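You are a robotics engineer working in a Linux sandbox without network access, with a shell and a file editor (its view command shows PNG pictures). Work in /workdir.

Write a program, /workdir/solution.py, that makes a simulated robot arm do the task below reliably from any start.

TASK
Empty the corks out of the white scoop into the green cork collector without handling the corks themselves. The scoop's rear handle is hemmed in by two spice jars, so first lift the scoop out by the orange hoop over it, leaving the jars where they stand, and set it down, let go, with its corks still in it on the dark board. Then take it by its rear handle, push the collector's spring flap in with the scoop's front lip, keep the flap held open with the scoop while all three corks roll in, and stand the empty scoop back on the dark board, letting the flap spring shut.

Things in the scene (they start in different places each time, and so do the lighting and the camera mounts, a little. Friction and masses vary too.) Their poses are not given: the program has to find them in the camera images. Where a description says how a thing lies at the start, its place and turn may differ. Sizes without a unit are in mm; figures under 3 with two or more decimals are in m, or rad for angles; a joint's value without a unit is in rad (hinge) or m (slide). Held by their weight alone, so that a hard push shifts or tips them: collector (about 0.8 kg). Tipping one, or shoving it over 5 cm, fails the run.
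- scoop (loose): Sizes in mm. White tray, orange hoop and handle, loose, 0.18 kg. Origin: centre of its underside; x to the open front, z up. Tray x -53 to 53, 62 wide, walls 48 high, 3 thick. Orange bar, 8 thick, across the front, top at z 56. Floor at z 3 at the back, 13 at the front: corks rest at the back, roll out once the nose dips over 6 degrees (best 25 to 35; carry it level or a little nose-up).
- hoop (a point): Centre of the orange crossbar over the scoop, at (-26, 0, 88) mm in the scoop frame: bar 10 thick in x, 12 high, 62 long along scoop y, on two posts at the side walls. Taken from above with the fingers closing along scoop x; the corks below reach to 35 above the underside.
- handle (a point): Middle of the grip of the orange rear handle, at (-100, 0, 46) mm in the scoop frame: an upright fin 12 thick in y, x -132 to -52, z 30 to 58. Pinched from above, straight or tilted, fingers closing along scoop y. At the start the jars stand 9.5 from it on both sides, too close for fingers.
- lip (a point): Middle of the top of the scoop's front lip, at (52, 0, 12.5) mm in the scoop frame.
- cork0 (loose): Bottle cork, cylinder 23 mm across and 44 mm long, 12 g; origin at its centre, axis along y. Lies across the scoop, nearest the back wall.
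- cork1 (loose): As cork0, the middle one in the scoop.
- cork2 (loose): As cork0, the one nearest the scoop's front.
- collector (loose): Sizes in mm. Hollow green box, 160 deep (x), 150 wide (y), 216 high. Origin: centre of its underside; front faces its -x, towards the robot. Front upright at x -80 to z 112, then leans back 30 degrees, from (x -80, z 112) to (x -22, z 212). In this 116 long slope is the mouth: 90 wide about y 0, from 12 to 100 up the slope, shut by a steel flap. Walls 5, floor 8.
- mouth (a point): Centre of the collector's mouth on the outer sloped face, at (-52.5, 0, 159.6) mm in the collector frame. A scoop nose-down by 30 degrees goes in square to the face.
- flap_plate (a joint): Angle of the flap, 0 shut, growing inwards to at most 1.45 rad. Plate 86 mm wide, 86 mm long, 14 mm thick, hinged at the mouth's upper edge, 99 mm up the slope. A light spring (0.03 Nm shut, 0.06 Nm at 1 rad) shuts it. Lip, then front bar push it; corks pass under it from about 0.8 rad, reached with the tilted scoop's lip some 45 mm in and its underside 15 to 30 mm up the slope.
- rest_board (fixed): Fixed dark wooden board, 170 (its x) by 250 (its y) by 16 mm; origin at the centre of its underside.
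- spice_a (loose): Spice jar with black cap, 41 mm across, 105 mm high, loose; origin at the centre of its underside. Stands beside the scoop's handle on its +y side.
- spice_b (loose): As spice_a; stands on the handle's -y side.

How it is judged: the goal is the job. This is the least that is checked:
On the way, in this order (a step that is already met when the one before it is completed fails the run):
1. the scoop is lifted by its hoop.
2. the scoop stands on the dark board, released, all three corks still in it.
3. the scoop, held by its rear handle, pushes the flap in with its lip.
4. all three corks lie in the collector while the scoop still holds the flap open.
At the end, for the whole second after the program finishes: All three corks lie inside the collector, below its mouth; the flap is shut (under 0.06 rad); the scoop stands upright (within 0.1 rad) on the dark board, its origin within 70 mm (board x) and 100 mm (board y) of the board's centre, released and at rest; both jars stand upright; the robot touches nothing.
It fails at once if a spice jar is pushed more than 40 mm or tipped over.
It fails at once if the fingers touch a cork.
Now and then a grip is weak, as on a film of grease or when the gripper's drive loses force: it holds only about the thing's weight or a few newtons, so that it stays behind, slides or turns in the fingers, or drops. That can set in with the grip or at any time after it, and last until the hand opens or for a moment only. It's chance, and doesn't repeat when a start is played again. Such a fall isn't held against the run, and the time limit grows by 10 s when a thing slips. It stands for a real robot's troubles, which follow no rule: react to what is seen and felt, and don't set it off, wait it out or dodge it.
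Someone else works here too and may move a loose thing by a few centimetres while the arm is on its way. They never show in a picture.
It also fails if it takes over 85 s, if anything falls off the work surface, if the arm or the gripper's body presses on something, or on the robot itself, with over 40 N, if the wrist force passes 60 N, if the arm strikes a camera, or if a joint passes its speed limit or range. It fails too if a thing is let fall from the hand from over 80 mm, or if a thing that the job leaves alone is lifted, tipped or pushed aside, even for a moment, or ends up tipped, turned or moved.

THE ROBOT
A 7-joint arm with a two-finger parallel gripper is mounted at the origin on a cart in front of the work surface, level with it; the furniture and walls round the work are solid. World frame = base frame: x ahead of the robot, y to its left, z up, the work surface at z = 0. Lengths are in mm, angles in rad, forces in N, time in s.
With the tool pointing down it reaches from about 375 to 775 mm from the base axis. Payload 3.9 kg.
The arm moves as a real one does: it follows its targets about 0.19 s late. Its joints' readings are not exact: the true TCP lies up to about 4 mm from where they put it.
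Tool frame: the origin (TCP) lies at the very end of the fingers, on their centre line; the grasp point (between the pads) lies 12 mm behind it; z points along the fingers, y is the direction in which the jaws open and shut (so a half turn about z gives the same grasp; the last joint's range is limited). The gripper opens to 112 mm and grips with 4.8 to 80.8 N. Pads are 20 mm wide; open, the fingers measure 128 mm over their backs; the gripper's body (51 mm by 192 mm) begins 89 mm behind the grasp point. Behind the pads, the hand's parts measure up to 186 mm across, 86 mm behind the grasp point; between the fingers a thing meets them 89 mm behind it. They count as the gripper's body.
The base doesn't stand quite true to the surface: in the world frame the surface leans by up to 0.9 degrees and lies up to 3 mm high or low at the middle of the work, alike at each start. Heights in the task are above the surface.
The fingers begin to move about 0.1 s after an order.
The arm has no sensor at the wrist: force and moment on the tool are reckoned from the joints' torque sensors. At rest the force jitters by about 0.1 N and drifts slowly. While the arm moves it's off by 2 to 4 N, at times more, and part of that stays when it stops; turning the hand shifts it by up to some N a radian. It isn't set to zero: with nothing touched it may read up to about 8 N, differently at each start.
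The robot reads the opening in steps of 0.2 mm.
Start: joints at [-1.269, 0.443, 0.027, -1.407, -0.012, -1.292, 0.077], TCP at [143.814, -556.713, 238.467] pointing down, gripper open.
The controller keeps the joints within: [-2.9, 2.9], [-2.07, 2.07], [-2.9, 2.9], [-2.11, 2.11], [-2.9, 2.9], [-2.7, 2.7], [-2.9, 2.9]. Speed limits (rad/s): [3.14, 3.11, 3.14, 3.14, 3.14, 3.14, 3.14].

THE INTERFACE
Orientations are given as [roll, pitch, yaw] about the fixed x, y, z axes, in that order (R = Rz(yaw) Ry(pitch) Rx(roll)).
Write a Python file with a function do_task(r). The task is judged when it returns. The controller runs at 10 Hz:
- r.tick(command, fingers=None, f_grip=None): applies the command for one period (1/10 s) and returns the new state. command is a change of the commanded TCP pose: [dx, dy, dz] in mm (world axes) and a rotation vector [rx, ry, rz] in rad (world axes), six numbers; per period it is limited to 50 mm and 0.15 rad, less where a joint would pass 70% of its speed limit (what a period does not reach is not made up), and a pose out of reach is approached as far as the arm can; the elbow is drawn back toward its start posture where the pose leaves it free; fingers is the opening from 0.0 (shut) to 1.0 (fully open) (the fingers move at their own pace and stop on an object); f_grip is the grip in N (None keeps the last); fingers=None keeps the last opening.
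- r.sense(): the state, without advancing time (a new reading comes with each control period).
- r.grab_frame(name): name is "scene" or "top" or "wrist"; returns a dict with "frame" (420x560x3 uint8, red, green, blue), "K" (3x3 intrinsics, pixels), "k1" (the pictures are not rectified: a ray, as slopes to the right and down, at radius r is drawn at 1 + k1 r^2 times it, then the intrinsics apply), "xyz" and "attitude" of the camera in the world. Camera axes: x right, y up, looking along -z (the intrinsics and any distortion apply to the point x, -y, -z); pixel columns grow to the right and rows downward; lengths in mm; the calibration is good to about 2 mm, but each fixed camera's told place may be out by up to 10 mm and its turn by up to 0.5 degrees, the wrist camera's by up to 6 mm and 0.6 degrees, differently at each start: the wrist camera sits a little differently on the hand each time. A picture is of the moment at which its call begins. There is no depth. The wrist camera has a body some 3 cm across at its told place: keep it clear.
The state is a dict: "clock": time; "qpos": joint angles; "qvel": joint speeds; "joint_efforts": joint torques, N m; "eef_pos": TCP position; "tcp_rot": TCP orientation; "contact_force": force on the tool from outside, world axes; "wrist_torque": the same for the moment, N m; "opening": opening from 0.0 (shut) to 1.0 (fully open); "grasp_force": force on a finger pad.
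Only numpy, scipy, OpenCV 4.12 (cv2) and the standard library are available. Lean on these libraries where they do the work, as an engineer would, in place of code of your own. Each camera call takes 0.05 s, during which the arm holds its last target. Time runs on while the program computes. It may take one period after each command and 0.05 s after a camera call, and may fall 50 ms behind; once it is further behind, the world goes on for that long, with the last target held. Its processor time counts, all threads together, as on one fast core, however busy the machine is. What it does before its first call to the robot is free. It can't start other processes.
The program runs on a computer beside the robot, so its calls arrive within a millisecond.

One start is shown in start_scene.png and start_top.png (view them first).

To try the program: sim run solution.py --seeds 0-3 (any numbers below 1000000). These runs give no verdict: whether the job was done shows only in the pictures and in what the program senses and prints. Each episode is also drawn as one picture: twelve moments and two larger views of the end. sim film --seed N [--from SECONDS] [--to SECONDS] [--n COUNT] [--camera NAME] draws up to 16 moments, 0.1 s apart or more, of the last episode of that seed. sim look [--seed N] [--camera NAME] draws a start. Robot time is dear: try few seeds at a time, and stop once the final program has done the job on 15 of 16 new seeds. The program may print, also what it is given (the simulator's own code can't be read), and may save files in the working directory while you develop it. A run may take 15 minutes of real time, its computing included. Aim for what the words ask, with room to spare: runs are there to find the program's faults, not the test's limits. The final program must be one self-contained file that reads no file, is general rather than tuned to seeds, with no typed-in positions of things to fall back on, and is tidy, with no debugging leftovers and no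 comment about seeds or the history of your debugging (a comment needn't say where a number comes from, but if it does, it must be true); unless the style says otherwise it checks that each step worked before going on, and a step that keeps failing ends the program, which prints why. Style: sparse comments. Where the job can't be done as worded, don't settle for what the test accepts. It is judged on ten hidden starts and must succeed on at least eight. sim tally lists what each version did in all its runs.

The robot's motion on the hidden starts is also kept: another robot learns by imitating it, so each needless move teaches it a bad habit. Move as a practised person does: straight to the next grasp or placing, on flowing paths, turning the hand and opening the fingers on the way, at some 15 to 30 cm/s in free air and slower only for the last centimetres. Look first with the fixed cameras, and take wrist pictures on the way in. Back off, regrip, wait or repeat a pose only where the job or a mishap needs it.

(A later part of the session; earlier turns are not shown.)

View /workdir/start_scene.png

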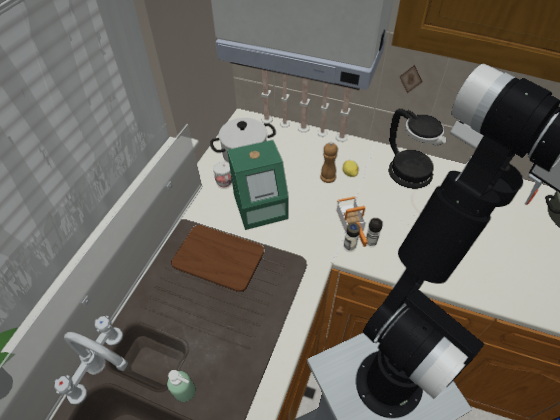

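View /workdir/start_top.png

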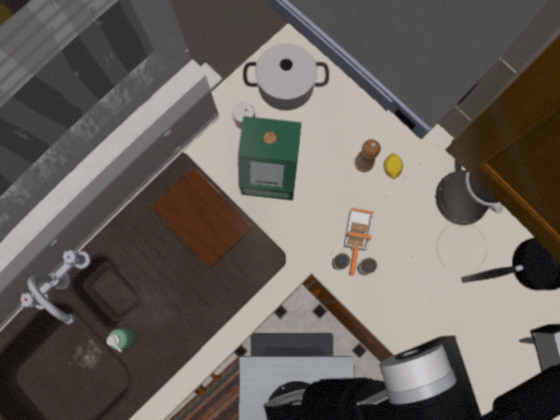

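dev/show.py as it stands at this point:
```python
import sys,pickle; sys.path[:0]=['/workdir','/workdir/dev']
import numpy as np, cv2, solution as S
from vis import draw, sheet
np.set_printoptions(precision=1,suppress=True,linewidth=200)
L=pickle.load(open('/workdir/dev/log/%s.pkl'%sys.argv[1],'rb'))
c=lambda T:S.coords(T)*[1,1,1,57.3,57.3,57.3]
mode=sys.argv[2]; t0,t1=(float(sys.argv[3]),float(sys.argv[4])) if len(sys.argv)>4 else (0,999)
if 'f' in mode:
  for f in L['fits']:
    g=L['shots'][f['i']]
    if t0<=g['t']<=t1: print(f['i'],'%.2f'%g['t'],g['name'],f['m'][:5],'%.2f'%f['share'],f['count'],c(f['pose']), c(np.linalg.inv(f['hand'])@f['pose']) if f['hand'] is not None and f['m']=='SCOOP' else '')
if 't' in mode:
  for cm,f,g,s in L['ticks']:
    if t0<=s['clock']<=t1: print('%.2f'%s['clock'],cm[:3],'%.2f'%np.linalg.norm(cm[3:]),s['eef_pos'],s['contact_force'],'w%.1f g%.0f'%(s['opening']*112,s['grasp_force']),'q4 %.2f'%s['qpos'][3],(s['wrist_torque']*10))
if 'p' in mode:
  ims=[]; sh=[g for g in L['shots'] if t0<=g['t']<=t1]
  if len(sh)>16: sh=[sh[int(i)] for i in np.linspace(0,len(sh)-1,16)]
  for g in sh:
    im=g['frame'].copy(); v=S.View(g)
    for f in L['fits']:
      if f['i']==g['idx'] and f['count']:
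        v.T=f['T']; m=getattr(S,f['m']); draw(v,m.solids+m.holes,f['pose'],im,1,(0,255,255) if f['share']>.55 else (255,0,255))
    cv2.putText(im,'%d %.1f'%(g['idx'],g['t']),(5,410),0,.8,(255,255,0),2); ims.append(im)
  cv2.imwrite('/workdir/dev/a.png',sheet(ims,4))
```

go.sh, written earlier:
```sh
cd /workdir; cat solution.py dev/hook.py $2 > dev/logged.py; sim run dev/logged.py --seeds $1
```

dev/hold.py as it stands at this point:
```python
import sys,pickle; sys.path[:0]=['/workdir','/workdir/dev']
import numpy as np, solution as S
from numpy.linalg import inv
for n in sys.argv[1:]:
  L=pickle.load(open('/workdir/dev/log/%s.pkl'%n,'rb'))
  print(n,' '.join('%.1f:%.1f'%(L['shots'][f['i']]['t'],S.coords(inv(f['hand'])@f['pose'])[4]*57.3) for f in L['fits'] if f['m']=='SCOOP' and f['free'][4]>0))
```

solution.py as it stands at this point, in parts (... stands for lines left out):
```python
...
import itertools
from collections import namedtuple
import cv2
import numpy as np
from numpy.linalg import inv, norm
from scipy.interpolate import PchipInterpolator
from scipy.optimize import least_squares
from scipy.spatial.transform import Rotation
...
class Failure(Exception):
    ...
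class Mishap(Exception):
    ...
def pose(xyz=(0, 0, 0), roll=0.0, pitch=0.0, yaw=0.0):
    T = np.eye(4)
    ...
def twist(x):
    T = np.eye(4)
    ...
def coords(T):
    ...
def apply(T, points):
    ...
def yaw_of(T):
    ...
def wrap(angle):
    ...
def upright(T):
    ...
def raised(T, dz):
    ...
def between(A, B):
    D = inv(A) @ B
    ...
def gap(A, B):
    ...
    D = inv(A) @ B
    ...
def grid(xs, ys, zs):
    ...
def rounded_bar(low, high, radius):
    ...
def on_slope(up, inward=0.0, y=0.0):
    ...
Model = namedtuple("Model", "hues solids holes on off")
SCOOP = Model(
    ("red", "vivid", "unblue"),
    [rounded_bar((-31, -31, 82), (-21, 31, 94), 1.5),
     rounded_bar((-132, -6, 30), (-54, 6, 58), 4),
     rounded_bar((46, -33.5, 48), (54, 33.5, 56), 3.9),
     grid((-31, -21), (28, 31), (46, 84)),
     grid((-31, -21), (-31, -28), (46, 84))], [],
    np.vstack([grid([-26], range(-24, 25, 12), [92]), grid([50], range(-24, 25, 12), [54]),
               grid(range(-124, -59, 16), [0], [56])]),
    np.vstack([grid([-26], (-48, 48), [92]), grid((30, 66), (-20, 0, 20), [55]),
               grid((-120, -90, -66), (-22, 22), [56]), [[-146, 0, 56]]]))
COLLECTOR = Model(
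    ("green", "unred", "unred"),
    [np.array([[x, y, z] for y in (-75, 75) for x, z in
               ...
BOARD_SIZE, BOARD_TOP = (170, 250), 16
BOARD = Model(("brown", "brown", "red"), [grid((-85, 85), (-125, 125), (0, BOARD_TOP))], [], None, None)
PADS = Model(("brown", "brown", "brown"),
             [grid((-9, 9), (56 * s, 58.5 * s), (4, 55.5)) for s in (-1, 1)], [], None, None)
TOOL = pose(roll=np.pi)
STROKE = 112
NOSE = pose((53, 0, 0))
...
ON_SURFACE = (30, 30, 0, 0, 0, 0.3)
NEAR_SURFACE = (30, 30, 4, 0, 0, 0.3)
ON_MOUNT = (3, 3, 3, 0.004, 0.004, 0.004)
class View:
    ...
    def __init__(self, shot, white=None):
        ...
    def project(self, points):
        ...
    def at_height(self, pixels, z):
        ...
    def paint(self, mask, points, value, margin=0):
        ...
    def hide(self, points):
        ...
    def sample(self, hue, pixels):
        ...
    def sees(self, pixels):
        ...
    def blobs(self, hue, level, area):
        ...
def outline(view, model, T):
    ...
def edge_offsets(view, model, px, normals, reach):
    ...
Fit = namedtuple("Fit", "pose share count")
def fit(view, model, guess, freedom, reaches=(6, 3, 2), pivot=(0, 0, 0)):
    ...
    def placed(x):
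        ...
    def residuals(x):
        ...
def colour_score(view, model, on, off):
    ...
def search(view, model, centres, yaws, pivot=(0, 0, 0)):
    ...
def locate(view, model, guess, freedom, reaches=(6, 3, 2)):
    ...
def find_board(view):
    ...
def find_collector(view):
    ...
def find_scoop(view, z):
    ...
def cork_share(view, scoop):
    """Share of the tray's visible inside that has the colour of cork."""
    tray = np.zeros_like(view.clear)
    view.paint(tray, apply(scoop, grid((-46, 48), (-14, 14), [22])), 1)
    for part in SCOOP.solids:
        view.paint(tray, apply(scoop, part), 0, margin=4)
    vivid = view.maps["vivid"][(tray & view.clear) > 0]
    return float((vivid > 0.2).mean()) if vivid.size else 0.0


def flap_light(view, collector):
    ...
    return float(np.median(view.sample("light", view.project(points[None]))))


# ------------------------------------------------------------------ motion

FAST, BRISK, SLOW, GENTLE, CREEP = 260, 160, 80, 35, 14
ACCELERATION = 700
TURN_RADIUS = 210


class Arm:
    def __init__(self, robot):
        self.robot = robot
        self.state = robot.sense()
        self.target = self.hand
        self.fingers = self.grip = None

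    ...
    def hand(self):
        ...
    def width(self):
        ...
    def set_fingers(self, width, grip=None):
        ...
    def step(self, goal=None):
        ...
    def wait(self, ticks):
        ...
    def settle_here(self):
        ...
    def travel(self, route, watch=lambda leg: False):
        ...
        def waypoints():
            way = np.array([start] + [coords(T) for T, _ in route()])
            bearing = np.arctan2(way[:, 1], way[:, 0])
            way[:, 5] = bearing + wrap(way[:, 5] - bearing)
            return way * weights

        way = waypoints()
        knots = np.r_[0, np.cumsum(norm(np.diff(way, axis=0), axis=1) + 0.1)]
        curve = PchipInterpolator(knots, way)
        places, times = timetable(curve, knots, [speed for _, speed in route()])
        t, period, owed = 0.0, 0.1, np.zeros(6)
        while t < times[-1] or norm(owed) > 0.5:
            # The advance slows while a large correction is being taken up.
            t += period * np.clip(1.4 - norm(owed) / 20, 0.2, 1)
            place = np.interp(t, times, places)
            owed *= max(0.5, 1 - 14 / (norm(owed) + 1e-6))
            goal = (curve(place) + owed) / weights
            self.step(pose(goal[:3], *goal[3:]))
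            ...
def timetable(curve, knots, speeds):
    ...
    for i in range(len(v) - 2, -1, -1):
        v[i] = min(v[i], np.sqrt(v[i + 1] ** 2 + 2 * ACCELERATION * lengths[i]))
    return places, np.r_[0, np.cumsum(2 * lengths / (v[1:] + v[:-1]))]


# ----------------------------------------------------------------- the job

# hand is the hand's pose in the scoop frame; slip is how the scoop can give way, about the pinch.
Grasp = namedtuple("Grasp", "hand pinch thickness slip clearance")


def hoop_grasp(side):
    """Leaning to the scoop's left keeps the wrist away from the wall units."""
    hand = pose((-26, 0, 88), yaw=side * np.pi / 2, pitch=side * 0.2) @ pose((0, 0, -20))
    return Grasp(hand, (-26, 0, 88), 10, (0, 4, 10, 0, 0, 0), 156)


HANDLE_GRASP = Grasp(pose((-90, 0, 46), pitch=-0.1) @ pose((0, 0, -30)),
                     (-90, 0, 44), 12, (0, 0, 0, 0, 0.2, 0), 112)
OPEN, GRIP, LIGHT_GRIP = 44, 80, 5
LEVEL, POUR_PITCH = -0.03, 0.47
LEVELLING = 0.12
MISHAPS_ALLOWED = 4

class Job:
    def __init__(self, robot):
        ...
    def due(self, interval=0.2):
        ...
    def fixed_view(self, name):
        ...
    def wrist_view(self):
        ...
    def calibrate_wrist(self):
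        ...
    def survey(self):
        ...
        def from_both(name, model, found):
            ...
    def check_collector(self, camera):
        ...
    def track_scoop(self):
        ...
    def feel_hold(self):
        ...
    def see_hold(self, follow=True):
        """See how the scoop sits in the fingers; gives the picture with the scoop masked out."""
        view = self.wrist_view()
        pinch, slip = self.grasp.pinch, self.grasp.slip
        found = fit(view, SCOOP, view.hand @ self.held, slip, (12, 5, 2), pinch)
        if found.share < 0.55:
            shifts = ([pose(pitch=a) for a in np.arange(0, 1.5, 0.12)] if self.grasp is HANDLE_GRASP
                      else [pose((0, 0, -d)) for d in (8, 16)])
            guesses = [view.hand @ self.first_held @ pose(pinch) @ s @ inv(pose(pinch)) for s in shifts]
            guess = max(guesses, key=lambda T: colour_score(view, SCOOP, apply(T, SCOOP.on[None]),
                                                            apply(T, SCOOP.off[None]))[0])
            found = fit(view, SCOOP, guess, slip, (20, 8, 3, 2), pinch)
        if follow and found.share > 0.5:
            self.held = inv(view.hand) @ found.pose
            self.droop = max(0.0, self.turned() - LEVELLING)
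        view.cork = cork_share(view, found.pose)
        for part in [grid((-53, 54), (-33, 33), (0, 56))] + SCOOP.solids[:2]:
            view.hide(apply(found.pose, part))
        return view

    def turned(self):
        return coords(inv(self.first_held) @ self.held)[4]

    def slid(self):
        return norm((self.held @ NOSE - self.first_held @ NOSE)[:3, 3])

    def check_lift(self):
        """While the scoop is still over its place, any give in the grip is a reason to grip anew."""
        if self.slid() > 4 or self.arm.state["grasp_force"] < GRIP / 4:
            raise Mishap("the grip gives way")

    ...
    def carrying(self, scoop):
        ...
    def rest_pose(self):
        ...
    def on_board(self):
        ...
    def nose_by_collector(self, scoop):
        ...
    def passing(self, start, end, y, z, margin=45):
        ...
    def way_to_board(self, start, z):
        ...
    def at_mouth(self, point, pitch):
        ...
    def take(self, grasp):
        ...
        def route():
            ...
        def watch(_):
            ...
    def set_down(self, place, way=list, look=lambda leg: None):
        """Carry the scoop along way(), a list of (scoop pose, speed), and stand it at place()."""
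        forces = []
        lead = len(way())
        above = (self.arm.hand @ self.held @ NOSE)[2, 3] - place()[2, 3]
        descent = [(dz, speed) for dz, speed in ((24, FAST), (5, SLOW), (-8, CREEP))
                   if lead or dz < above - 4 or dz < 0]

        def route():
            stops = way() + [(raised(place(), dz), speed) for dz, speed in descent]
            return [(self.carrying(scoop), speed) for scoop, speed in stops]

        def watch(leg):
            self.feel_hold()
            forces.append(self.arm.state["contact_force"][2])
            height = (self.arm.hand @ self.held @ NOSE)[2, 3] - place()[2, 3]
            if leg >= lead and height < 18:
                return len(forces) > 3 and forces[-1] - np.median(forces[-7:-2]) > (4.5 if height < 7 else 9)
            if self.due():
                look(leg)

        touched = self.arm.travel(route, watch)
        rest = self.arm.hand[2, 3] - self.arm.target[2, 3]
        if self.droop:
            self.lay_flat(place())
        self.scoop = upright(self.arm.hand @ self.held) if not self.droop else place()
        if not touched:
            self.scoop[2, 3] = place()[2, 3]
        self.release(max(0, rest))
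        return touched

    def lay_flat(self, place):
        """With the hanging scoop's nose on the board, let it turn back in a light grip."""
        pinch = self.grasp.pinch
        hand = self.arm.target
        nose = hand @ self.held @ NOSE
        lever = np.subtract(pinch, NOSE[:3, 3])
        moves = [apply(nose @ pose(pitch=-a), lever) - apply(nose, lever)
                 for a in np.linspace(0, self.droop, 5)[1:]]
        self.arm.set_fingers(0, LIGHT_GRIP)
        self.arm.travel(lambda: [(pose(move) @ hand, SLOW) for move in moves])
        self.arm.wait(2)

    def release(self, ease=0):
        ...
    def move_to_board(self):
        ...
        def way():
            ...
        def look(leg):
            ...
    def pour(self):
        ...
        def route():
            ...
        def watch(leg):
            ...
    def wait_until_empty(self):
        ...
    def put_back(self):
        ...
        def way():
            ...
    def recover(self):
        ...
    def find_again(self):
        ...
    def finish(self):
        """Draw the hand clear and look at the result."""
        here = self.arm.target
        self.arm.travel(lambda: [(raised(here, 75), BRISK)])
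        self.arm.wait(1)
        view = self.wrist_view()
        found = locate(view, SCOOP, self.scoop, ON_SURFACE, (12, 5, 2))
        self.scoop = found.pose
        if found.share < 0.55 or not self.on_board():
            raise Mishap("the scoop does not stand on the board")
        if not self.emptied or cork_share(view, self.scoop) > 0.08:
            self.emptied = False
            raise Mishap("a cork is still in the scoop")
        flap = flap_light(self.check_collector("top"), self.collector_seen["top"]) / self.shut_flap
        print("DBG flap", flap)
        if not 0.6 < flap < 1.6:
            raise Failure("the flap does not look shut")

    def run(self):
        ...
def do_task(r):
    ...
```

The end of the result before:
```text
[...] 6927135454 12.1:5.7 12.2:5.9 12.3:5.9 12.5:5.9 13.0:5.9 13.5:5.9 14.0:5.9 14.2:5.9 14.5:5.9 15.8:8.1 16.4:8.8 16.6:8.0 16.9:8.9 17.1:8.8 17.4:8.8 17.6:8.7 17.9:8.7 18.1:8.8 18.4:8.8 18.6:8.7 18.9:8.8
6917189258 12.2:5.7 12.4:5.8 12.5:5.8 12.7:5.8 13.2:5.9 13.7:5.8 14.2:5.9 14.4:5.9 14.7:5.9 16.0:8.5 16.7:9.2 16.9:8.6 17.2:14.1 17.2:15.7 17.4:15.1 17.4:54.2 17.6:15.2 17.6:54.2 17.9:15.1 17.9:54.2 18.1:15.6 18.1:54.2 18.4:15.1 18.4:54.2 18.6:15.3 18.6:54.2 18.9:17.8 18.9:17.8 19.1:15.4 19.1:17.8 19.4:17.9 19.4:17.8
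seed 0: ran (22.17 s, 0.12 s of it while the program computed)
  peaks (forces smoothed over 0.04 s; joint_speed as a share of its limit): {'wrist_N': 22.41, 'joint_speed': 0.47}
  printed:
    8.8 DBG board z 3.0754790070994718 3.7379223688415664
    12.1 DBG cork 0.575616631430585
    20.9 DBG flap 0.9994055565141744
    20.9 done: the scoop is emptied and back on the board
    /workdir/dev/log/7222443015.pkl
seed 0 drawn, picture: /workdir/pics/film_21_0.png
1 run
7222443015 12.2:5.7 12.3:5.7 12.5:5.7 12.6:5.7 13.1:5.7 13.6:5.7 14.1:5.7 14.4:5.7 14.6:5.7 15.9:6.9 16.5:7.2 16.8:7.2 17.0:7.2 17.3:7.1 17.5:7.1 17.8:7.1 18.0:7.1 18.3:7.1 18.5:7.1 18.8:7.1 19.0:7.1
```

```bash
cd /workdir; python3 dev/show.py 6917189258 fp 16.5 21.1; python3 dev/show.py 6917189258 t 16.5 21
```

View /workdir/dev/a.png

```text
51 16.66 wrist SCOOP 0.78 49 [605.8  67.5 131.8   0.   34.1   3.5] [ 90.    0.7 -43.7   0.2   9.2   0.4]
52 16.91 wrist SCOOP 0.70 44 [605.1  67.3 131.1  -0.   33.6   3.5] [ 90.5   0.7 -42.9   0.2   8.6   0.4]
53 17.16 wrist SCOOP 0.37 26 [586.1  62.8 135.9  -0.3  35.9   3.2] [ 84.5   0.7 -51.1   0.2  14.1   0.4]
53 17.16 wrist SCOOP 0.30 26 [583.6  62.7 134.5  -0.3  37.5   3.2] [ 82.7   0.7 -53.4   0.2  15.7   0.4]
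54 17.38 wrist SCOOP 0.39 34 [568.1  61.6 148.5  -0.3  32.7   3.1] [ 83.4   0.7 -52.6   0.2  15.1   0.4]
54 17.38 wrist SCOOP 0.21 21 [499.5  57.5 132.5  -0.9  71.7   2.5] [ 22.7   0.4 -88.6   0.3  54.2   0.6]
55 17.62 wrist SCOOP 0.43 37 [544.3  62.8 149.9  -0.3  28.1   3.3] [ 83.3   0.7 -52.6   0.2  15.2   0.4]
55 17.62 wrist SCOOP 0.21 21 [477.3  58.6 128.5  -0.7  67.2   2.8] [ 22.7   0.4 -88.6   0.3  54.2   0.6]
56 17.88 wrist SCOOP 0.40 35 [520.   67.7 151.3  -0.2  21.8   3.4] [ 83.4   0.7 -52.6   0.2  15.1   0.4]
56 17.88 wrist SCOOP 0.21 21 [455.7  63.8 122.5  -0.4  60.8   3.1] [ 22.7   0.4 -88.6   0.3  54.2   0.6]
57 18.12 wrist SCOOP 0.48 42 [506.4  94.6 146.2  -0.3  13.    4.8] [ 82.8   0.7 -53.2   0.2  15.6   0.4]
57 18.12 wrist SCOOP 0.24 24 [448.2  89.5 108.2  -0.4  51.6   4.5] [ 22.7   0.4 -88.6   0.3  54.2   0.6]
58 18.38 wrist SCOOP 0.34 30 [500.4 144.3 134.2  -0.1   5.7   7.9] [ 83.4   0.7 -52.5   0.2  15.1   0.4]
58 18.38 wrist SCOOP 0.23 23 [447.  136.7  88.6  -0.2  44.7   7.7] [ 22.7   0.4 -88.6   0.3  54.2   0.6]
59 18.62 wrist SCOOP 0.45 39 [496.8 205.1 111.3  -0.1   4.7  11.7] [ 83.2   0.7 -52.7   0.2  15.3   0.4]
59 18.62 wrist SCOOP 0.21 21 [445.  194.4  64.9  -0.1  43.6  11.6] [ 22.7   0.4 -88.6   0.3  54.2   0.6]
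60 18.88 wrist SCOOP 0.44 40 [493.8 268.5  82.4  -0.1   7.8  15.5] [ 80.2   0.7 -56.2   0.2  17.8   0.4]
60 18.88 wrist SCOOP 0.44 40 [493.8 268.5  82.3  -0.1   7.8  15.5] [ 80.1   0.7 -56.3   0.2  17.8   0.4]
61 19.12 wrist SCOOP 0.52 45 [495.1 318.8  54.2  -0.    6.   18.4] [ 83.    0.7 -53.    0.2  15.4   0.4]
61 19.12 wrist SCOOP 0.44 40 [492.9 318.   50.5  -0.    8.4  18.4] [ 80.1   0.7 -56.3   0.2  17.8   0.4]
62 19.38 wrist SCOOP 0.44 40 [491.5 335.6  23.8   0.1   8.6  19.5] [ 80.    0.7 -56.4   0.2  17.9   0.4]
62 19.38 wrist SCOOP 0.44 40 [491.5 335.6  23.8   0.1   8.5  19.5] [ 80.1   0.7 -56.3   0.2  17.8   0.4]
63 20.93 wrist SCOOP 0.87 96 [501.9 339.3  20.8   0.    0.   19.5] [  81.9    0.7 -111.4    0.2    9.2    0.4]
64 20.98 top COLLE 0.93 84 [697.5  61.9   0.    0.    0.    2.4] 
16.56 [0. 0. 0.] 0.00 [542.6  63.7 209.5] [-3.  -0.5 -1.5] w11.6 g80 q4 -1.07 [ 0.3 -0.6 -0.3]
16.66 [0. 0. 0.] 0.00 [542.8  63.5 209.4] [-2.7 -0.3  0.5] w11.8 g18 q4 -1.07 [ 0.9 -1.9 -0.4]
16.81 [-2.5 -0.2  1.5] 0.01 [543.1  63.6 209.2] [-3.1 -0.7 -0. ] w11.8 g17 q4 -1.07 [ 0.3 -1.7 -0.4]
16.91 [-7.6 -0.7  4.3] 0.03 [541.3  63.4 208.3] [-1.5  1.  -0.1] w11.8 g17 q4 -1.08 [ 2.3 -5.5 -0.6]
17.06 [-18.3  -1.2   7.2] 0.06 [535.1  62.3 211.1] [ 1.4  1.9 -0.2] w11.8 g17 q4 -1.12 [ 3.2 -6.8 -0.2]
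17.16 [-13.2  -0.1   0.9] 0.04 [526.7  59.6 214.8] [ 1.5  0.4 -1. ] w11.8 g17 q4 -1.19 [ 1.  -6.7  0.1]
17.38 [-20.9   0.2  -1.4] 0.06 [504.6  58.2 223.8] [-0.8  1.4  0.2] w11.6 g80 q4 -1.33 [ 1.3 -3.   0.2]
17.52 [-21.    0.5  -2.7] 0.05 [488.4  58.5 221.5] [-0.2  0.3 -2.8] w11.6 g80 q4 -1.42 [ 0.6 -2.2  0. ]
17.62 [-13.3   0.5  -2.6] 0.04 [475.1  58.9 219.9] [ 0.  -0.2 -1.5] w11.6 g80 q4 -1.50 [ 0.2 -2.6  0.1]
17.77 [-15.3   4.6  -6.8] 0.09 [454.1  59.7 218.2] [-0.4 -0.4 -2.2] w11.6 g80 q4 -1.61 [-0.2 -0.2  0.1]
17.88 [-8.6 12.9 -8.4] 0.08 [443.4  63.3 213.2] [ 0.9  0.7 -1.9] w11.6 g80 q4 -1.70 [ 0.1 -1.2  0.6]
18.02 [ -9.4  26.8 -14.9] 0.10 [427.4  74.4 204.9] [-2.5 -2.5 -1. ] w11.6 g80 q4 -1.83 [-2.   3.1 -0.8]
18.12 [ -4.1  20.1 -10.8] 0.06 [421.6  87.6 195.7] [ 0.5 -1.9 -0.8] w11.6 g80 q4 -1.91 [-1.5  1.  -0.6]
18.27 [ -1.9  31.6 -17.4] 0.04 [411.8 111.9 181.4] [-1.  -1.1 -0.7] w11.6 g80 q4 -2.02 [-1.4  4.  -0.3]
18.38 [  0.2  23.3 -10. ] 0.03 [410.4 131.8 172.3] [-0.5 -1.4 -1.2] w11.6 g80 q4 -2.06 [-1.5  3.7 -0.7]
18.52 [  0.5  35.7 -13.1] 0.04 [408.9 165.4 158.6] [-0.5 -1.3 -3. ] w11.6 g80 q4 -2.08 [-1.6  5.5 -0.6]
18.62 [ 0.4 23.8 -8.9] 0.03 [407.2 186.5 147.9] [-0.4  0.4 -2.3] w11.6 g80 q4 -2.08 [-1.   4.9  0.4]
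18.77 [  0.7  34.6 -16. ] 0.04 [406.9 221.9 133.2] [-0.8 -0.  -2.8] w11.6 g80 q4 -2.06 [-0.9  5.3  0. ]
18.88 [  0.4  19.2 -13.9] 0.02 [408.3 244.8 123.8] [-1.2  0.2 -1. ] w11.6 g80 q4 -2.04 [-0.9  4.1  0.2]
19.02 [  0.2  11.1 -20.1] 0.01 [408.7 277.4 105.6] [-0.8 -1.2 -1.6] w11.6 g80 q4 -2.01 [-1.1  4.5 -0.7]
19.12 [ 0.   0.2 -8.4] 0.00 [409.1 290.2  92.9] [-1.7  0.3 -1.2] w11.6 g80 q4 -2.00 [-0.6  4.2  0.1]
19.27 [  0.    0.  -11.6] 0.00 [407.4 302.   74.9] [-1.8 -0.7 -0.3] w11.6 g80 q4 -1.99 [-1.2  4.1 -0.4]
19.38 [ 0.   0.  -2.7] 0.00 [408.5 306.1  66.5] [-1.5 -0.5 -1.4] w11.6 g80 q4 -1.99 [-1.2  4.3 -0.1]
19.52 [ 0.   0.  -2.1] 0.00 [410.3 307.3  57.8] [-0.8 -1.  -2.5] w11.6 g80 q4 -1.99 [-1.9  4.4 -0.4]
19.62 [ 0.   0.  -1.4] 0.00 [411.  307.7  55.1] [-0.6 -1.1 -2.4] w11.6 g80 q4 -1.99 [-1.7  4.3 -0.5]
19.73 [ 0.   0.  -1.4] 0.00 [410.3 307.3  52.7] [-0.5 -0.3 -0.9] w11.6 g80 q4 -2.00 [-1.4  3.6 -0.2]
19.82 [ 0.   0.  -1.4] 0.00 [409.8 307.1  50.7] [-0.8  0.2  0.3] w11.6 g80 q4 -2.00 [-0.5  1.7  0.2]
19.93 [ 0.   0.  -1.4] 0.00 [409.8 307.2  49.3] [-2.7  0.1  9.3] w11.6 g80 q4 -2.00 [ 0.3 -1.1  0.4]
20.02 [0.  0.  4.2] 0.00 [409.6 307.1  48.8] [-6.8 -0.2 24.7] w11.6 g80 q4 -2.00 [ 1.6 -0.   0.9]
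20.12 [0. 0. 0.] 0.00 [409.  306.8  48.3] [0.5 1.4 0.7] w19.4 g0 q4 -2.00 [0.6 0.9 0.5]
20.23 [0.  0.  3.5] 0.00 [408.5 306.4  48.4] [-0.7  1.   1. ] w31.3 g0 q4 -2.00 [0.2 1.5 0.3]
20.32 [ 0.   0.  10.5] 0.00 [407.  304.9  48.6] [-2.1  0.4 -0.1] w41.7 g0 q4 -2.00 [-0.3  3.   0.4]
20.43 [ 0.   0.  15.7] 0.00 [406.6 304.4  52.6] [-2.2  0.9 -2.6] w43.8 g0 q4 -1.99 [-0.2  3.7  0.7]
20.52 [ 0.  0. 16.] 0.00 [407.3 305.1  64.5] [-1.4 -0.6 -1. ] w44.0 g0 q4 -1.98 [-0.9  2.8 -0.3]
20.62 [ 0.   0.  15.7] 0.00 [408.1 305.8  79.8] [-0.6 -1.3 -0.6] w44.0 g0 q4 -1.96 [-1.2  2.1 -0.6]
20.73 [ 0.   0.  10.3] 0.00 [408.4 306.1  95.2] [-1.9  0.1  1.8] w44.0 g0 q4 -1.95 [-0.3  1.8  0.1]
20.82 [0.  0.  3.3] 0.00 [408.7 306.4 108.6] [-1.6  0.5 -1.3] w44.0 g0 q4 -1.93 [-0.4  3.5  0.3]
20.93 [0. 0. 0.] 0.00 [408.8 306.5 117.7] [ 0.9 -0.2 -0.2] w44.0 g0 q4 -1.92 [-0.6  1.7 -0.2]
```

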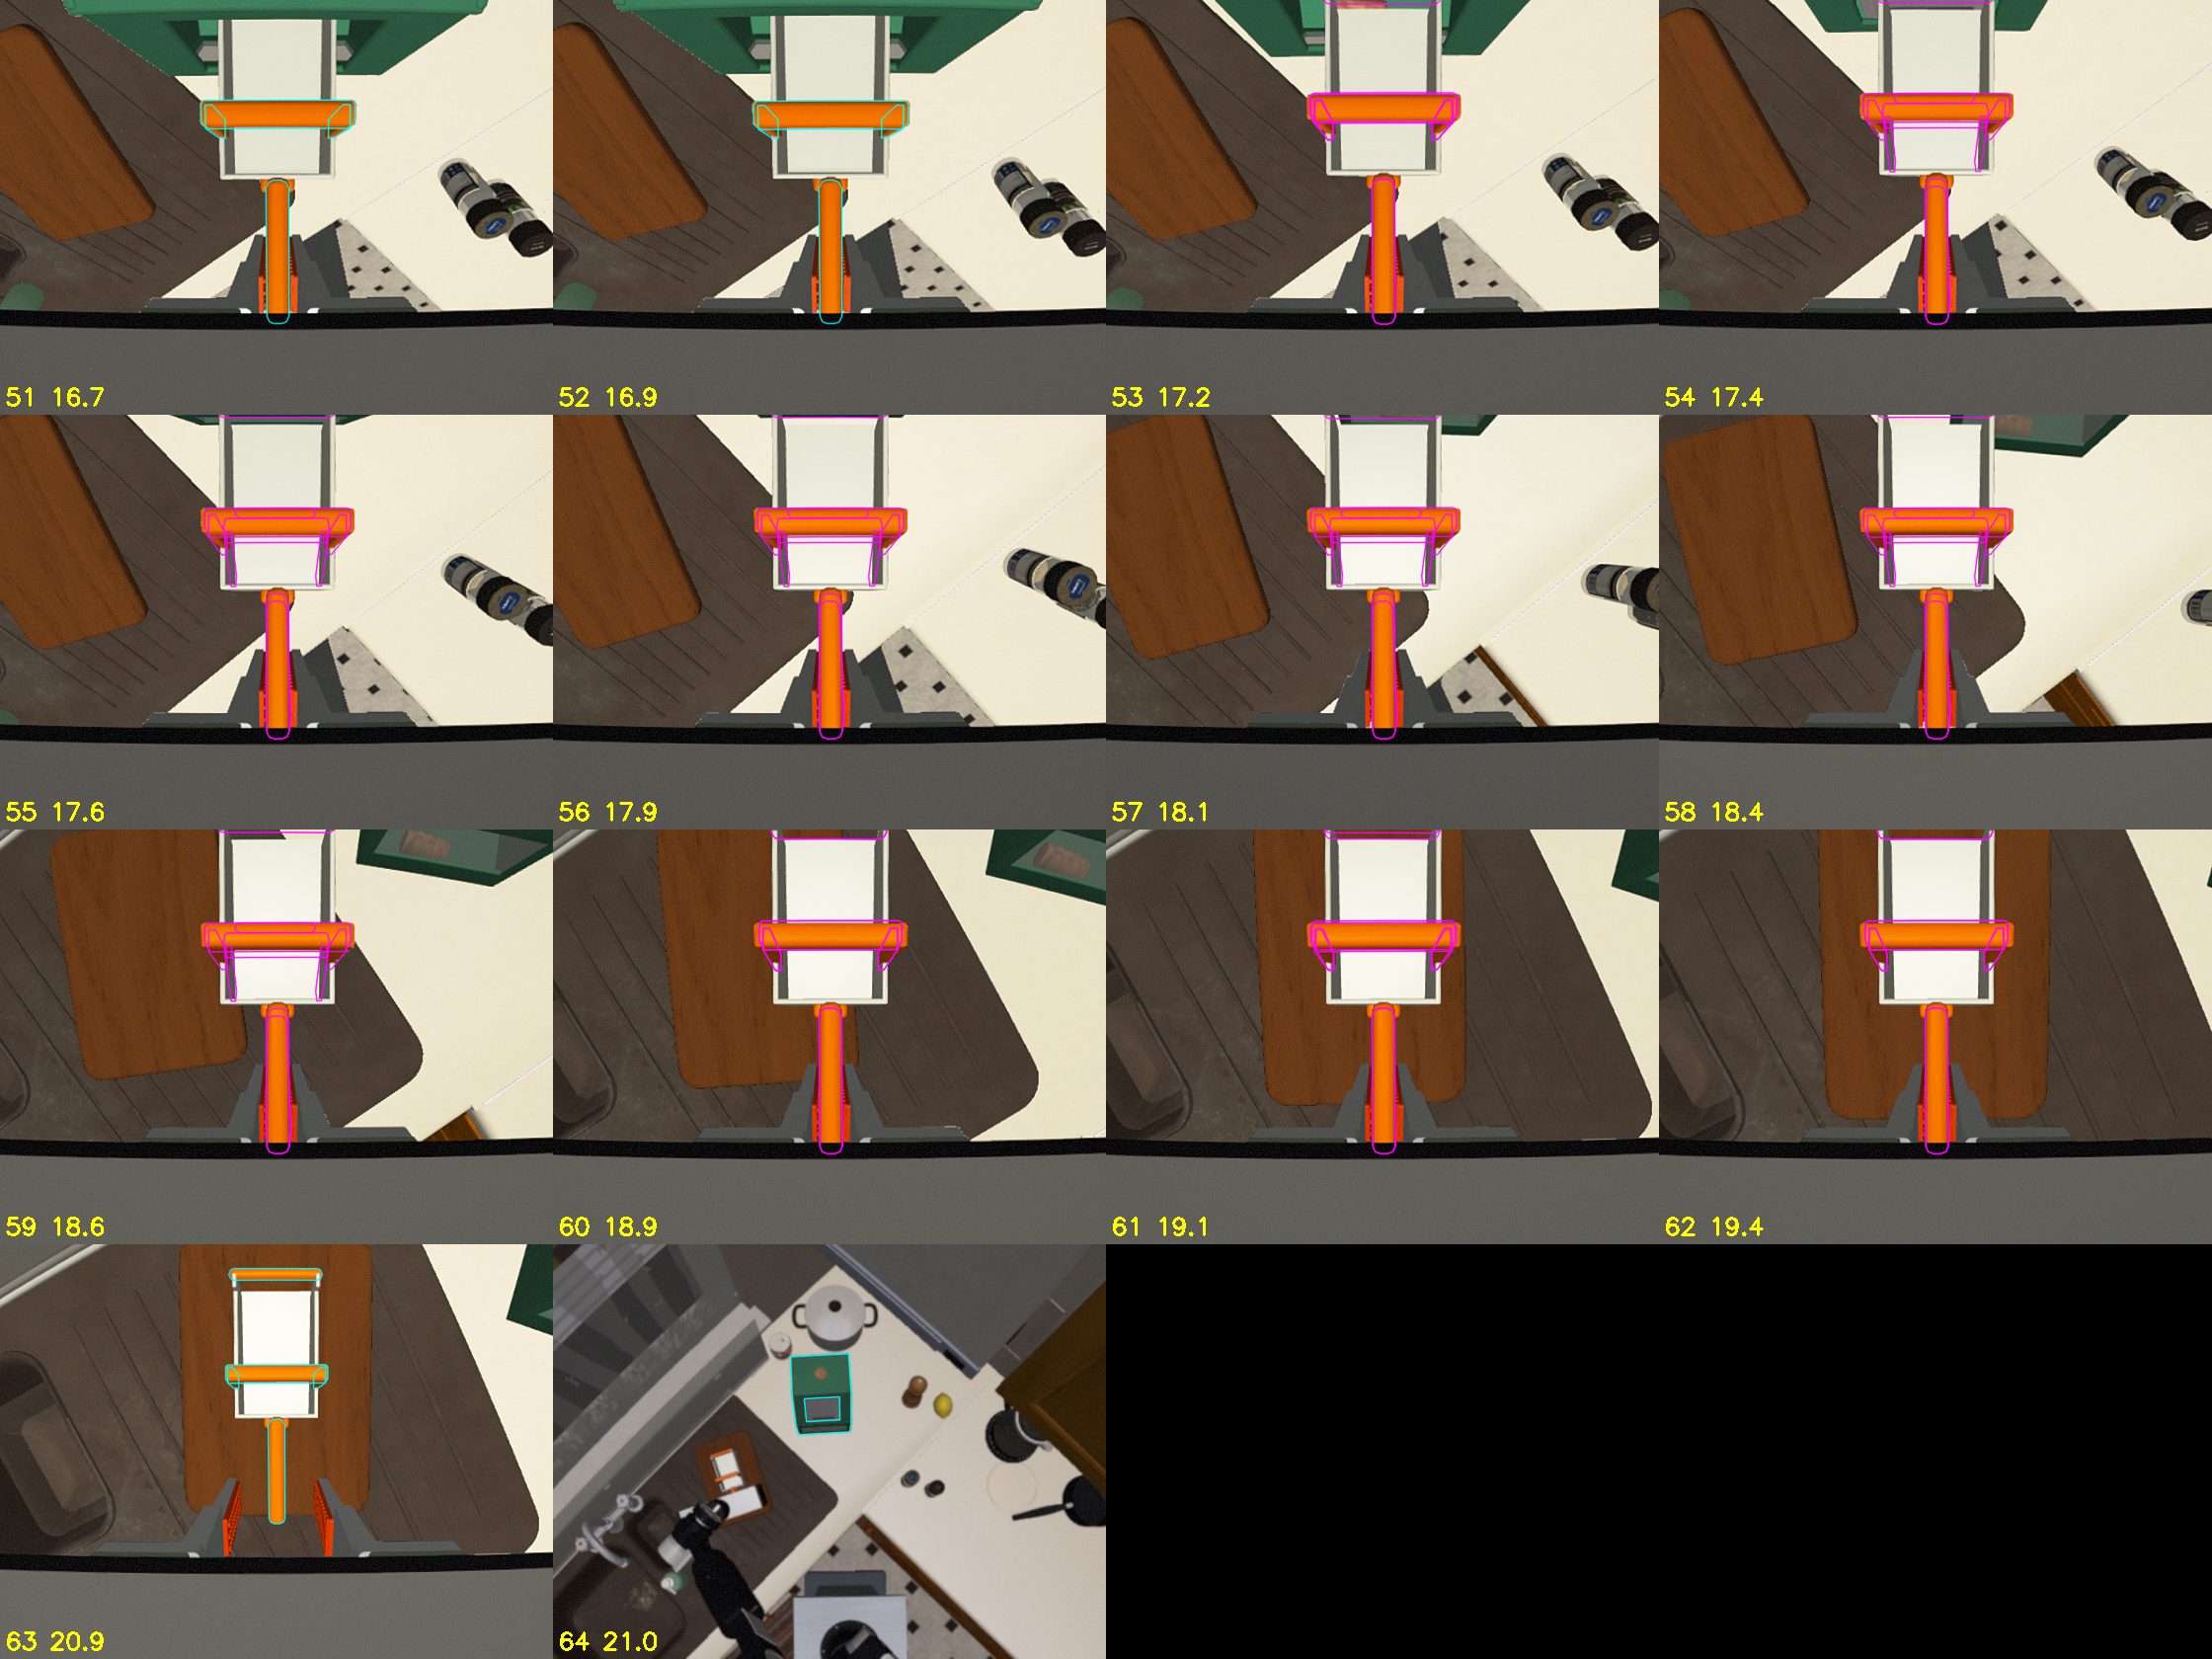

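```bash
cd /workdir; python3 - <<'E'
import pickle,sys; sys.path[:0]=['.']
import numpy as np, solution as S
L=pickle.load(open('dev/log/6917189258.pkl','rb'))
for *_,s in L['ticks']:
    if s['qpos'][3]<-2.03:
        H=S.pose(s['eef_pos'],*s['tcp_rot'])@S.TOOL; print(round(s['qpos'][3],3),np.linalg.norm(S.apply(H,(0,0,351))-(0,0,277)).round(),end='; ')
s=open('solution.py').read()
def rep(a,b):
    global s
    assert s.count(a)==1,a
    s=s.replace(a,b)
rep('pose((0, 0, -30))','pose((0, 0, -24))')
rep('grid((-46, 48), (-14, 14), [22])','grid((-46, 44), (-14, 14), [22])')
rep('TURN_RADIUS = 210\n','''TURN_RADIUS = 210
SHOULDER_HEIGHT, HAND_LENGTH, LEAST_REACH = 277, 351, 445
''')
rep('''class Arm:''','''def within_reach(hand):
    """The pose, raised if the elbow would have to fold further than it can."""
    x, y, z = apply(hand, (0, 0, HAND_LENGTH))
    lowest = SHOULDER_HEIGHT + np.sqrt(max(LEAST_REACH ** 2 - x * x - y * y, 0))
    return raised(hand, lowest - z) if np.hypot(x, y) < LEAST_REACH and z < lowest else hand


class Arm:''')
rep('self.step(pose(goal[:3], *goal[3:]))','self.step(within_reach(pose(goal[:3], *goal[3:])))')
rep('''# hand is the hand's pose in the scoop frame; slip is how the scoop can give way, about the pinch.
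Grasp = namedtuple("Grasp", "hand pinch thickness slip clearance")''','''# hand is the hand's pose in the scoop frame; slip is the scoop's likeliest give, about the pinch,
# and slide its freedom between the pads; clearance is the fingertips' height on the way in.
Grasp = namedtuple("Grasp", "hand pinch thickness slip slide least_grip clearance")''')
rep('10, (0, 4, 10, 0, 0, 0), 156)','10, (0, 4, 10, 0, 0, 0), (0, 10, 10, 0.2, 0, 0), 8, 156)')
rep('12, (0, 0, 0, 0, 0.2, 0), 112)','12, (0, 0, 0, 0, 0.2, 0), (10, 0, 10, 0, 0.2, 0), 40, 112)')
a=s.index('        pinch, slip = self.grasp.pinch'); b=s.index('        view.cork = ')
s=s[:a]+'''        pinch, guess = self.pinch(), view.hand @ self.held
        found = fit(view, SCOOP, guess, self.grasp.slip, (12, 5, 2), pinch)
        if found.share < 0.68:
            shifts = ([pose(pitch=a) for a in np.arange(-0.2, 1.5, 0.1)] if self.grasp is HANDLE_GRASP
                      else [pose((0, 0, -d)) for d in (0, 8, 16)])
            guesses = np.array([guess @ pose(pinch) @ s @ pose(-pinch) for s in shifts])
            scores = colour_score(view, SCOOP, *(np.array([apply(T, points) for T in guesses])
                                                 for points in (SCOOP.on, SCOOP.off)))
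            for start in (found.pose, guesses[scores.argmax()]):
                other = fit(view, SCOOP, start, self.grasp.slide, (14, 6, 3, 2), pinch)
                found = max(found, other, key=lambda f: f.share)
                if found.share > 0.68:
                    break
        if follow and found.share > 0.55:
            self.held = inv(view.hand) @ found.pose
            self.droop = max(0.0, self.turned() - LEVELLING)
'''+s[b:]
rep('''    def turned(self):''','''    def pinch(self):
        return apply(inv(self.held) @ self.first_held, self.grasp.pinch)

    def turned(self):''')
rep('< GRIP / 4:','< self.grasp.least_grip:')
rep('''        pinch = self.grasp.pinch
        hand = self.arm.target''','''        hand = self.arm.target''')
rep('lever = np.subtract(pinch, NOSE[:3, 3])','lever = self.pinch() - NOSE[:3, 3]')
rep('self.lay_flat(place())','self.lay_flat()'); rep('def lay_flat(self, place)','def lay_flat(self)')
rep('''        if not self.emptied or cork''','''        print("DBG end", cork_share(view, self.scoop))
        if not self.emptied or cork''')
open('solution.py','w').write(s)
E
cat > dev/sum.py <<'E'
import sys,pickle,re; sys.path[:0]=['/workdir','/workdir/dev']
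import numpy as np, solution as S
from numpy.linalg import inv
np.set_printoptions(precision=1,suppress=True,linewidth=200)
c=lambda T:(S.coords(T)*[1,1,1,57.3,57.3,57.3])[[0,1,2,5]]
for n in re.findall(r'log/(\d+)\.pkl',open('/workdir/dev/out').read()):
  L=pickle.load(open('/workdir/dev/log/%s.pkl'%n,'rb')); F=L['fits']; nm=lambda f:L['shots'][f['i']]['name']
  T=[t[3] for t in L['ticks']]
  top=[f for f in F if f['m']=='COLLECTOR' and nm(f)=='top' and f['share']>.55]
  wc=[f for f in F if f['m']=='COLLECTOR' and nm(f)=='wrist' and f['free'][2]>0 and f['share']>.6]
  b=max(wc,key=lambda f:f['count']) if wc else None
  print(n,'scoop',c(F[3]['pose']),'board',c(F[1]['pose']),'coll',c(top[0]['pose']),'shift',c(inv(top[-2]['pose'])@top[-1]['pose']),'wrist',b and (c(b['pose']),b['count']))
  print('    q4 %.2f q7 %.2f'%(min(t['qpos'][3] for t in T),max(abs(t['qpos'][6]) for t in T)),'pads %.2f'%F[0]['share'],'weak',['%.1f:%.0f'%(t['clock'],t['grasp_force']) for t in T if 0<t['grasp_force']<70][:12])
  print('    hold',' '.join('%.1f'%(S.coords(inv(f['hand'])@f['pose'])[4]*57.3) for f in F if f['m']=='SCOOP' and f['free'][4]>0), 'minshare %.2f'%min(f['share'] for f in F if f['m']=='SCOOP'))
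E
sh dev/go.sh 4-7 | tee dev/out | grep -v drawn; python3 dev/sum.py
```

```text
-2.045 454.0; -2.061 446.0; -2.076 436.0; -2.076 433.0; -2.064 435.0; -2.048 440.0; -2.06 446.0; -2.08 440.0; -2.079 442.0; -2.057 452.0; -2.036 460.0; seed 4: ran (21.35 s, 0.55 s of it while the program computed)
  peaks (forces smoothed over 0.04 s; joint_speed as a share of its limit): {'wrist_N': 23.76, 'joint_speed': 0.45}
  printed:
    8.8 DBG board z 2.6403030645031422 3.4880127230333073
    11.9 DBG cork 0.6209555741827326
    19.9 DBG end 0.0
    20.0 DBG flap 0.9917215857630259
    20.0 done: the scoop is emptied and back on the board
    /workdir/dev/log/7365107336.pkl
seed 5: ran (21.61 s, 0.76 s of it while the program computed)
  peaks (forces smoothed over 0.04 s; joint_speed as a share of its limit): {'wrist_N': 22.04, 'joint_speed': 0.45}
  printed:
    8.8 DBG board z 2.4608310662592396 3.517003689817386
    11.9 DBG cork 0.6146607231302625
    20.2 DBG end 0.0
    20.2 DBG flap 0.9970697340242021
    20.2 done: the scoop is emptied and back on the board
    /workdir/dev/log/7364334801.pkl
seed 6: ran (22.56 s, 0.81 s of it while the program computed)
  peaks (forces smoothed over 0.04 s; joint_speed as a share of its limit): {'wrist_N': 22.35, 'joint_speed': 0.45}
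  printed:
    9.1 DBG board z 2.7981627512962812 3.744213184552578
    12.3 DBG cork 0.6175790285273709
    21.2 DBG end 0.0
    21.2 DBG flap 0.9905460828405893
    21.2 done: the scoop is emptied and back on the board
    /workdir/dev/log/7366657350.pkl
seed 7: ran (22.1 s, 0.5 s of it while the program computed)
  peaks (forces smoothed over 0.04 s; joint_speed as a share of its limit): {'wrist_N': 23.76, 'joint_speed': 0.49}
  printed:
    8.9 DBG board z 2.3871704057599454 3.0498277257635777
    12.0 DBG cork 0.6147515036403925
    20.8 DBG end 0.0
    20.8 the collector has been moved
    20.8 DBG flap 0.9914701000990254
    20.8 done: the scoop is emptied and back on the board
    /workdir/dev/log/7364619228.pkl
4 run
7365107336 scoop [702.5 108.2   0.  -14.9] board [521.5 300.4   0.  108.8] coll [702.5 108.2   0.  -14.9] shift [2.8 0.2 0.  0.4] wrist (array([714.4, 113.9,  -3.2, -13.4]), 79)
    q4 -1.95 q7 2.13 pads 0.95 weak []
    hold 5.7 6.3 6.4 6.4 6.4 6.4 6.3 6.3 9.5 10.5 8.3 7.4 8.2 8.4 8.4 8.4 8.5 8.5 8.4 8.4 minshare 0.00
7364334801 scoop [701.   57.2   0.   -8.1] board [496.  296.6   0.  104.4] coll [701.   57.2   0.   -8.1] shift [3.6 0.  0.  0.1] wrist (array([706.6,  66.3,  -3.7,  -6.2]), 75)
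    q4 -2.01 q7 2.28 pads 0.96 weak []
    hold 5.7 6.2 6.2 6.2 6.2 6.2 6.2 6.2 6.2 9.1 7.2 9.4 7.4 7.1 7.4 6.9 6.9 6.9 6.9 7.0 7.0 7.0 minshare 0.00
7366657350 scoop [706.3  24.1   0.   -4. ] board [494.3 335.    0.  115.1] coll [706.3  24.1   0.   -4. ] shift [-0.5  0.1  0.   0. ] wrist (array([709.9,  31. ,  -2. ,  -3.2]), 78)
    q4 -2.05 q7 2.10 pads 1.00 weak []
    hold 5.8 6.1 6.1 6.1 6.2 6.2 6.2 6.2 6.2 10.4 8.5 12.3 9.8 8.5 10.1 9.8 9.8 9.7 9.8 9.8 9.8 9.8 9.8 minshare 0.38
7364619228 scoop [697.5  47.9   0.   -9.5] board [465.5 315.2   0.  131.8] coll [697.5  47.9   0.   -9.5] shift [10.3  0.2  0.  -0.3] wrist (array([701.3,  55.6,  -3.5,  -8.9]), 75)
    q4 -2.04 q7 2.09 pads 1.00 weak []
    hold 5.8 6.1 6.1 6.1 6.1 6.2 6.2 6.2 6.2 6.6 7.8 6.7 7.7 7.3 7.4 7.4 7.4 7.4 7.4 7.4 7.4 minshare 0.78
```

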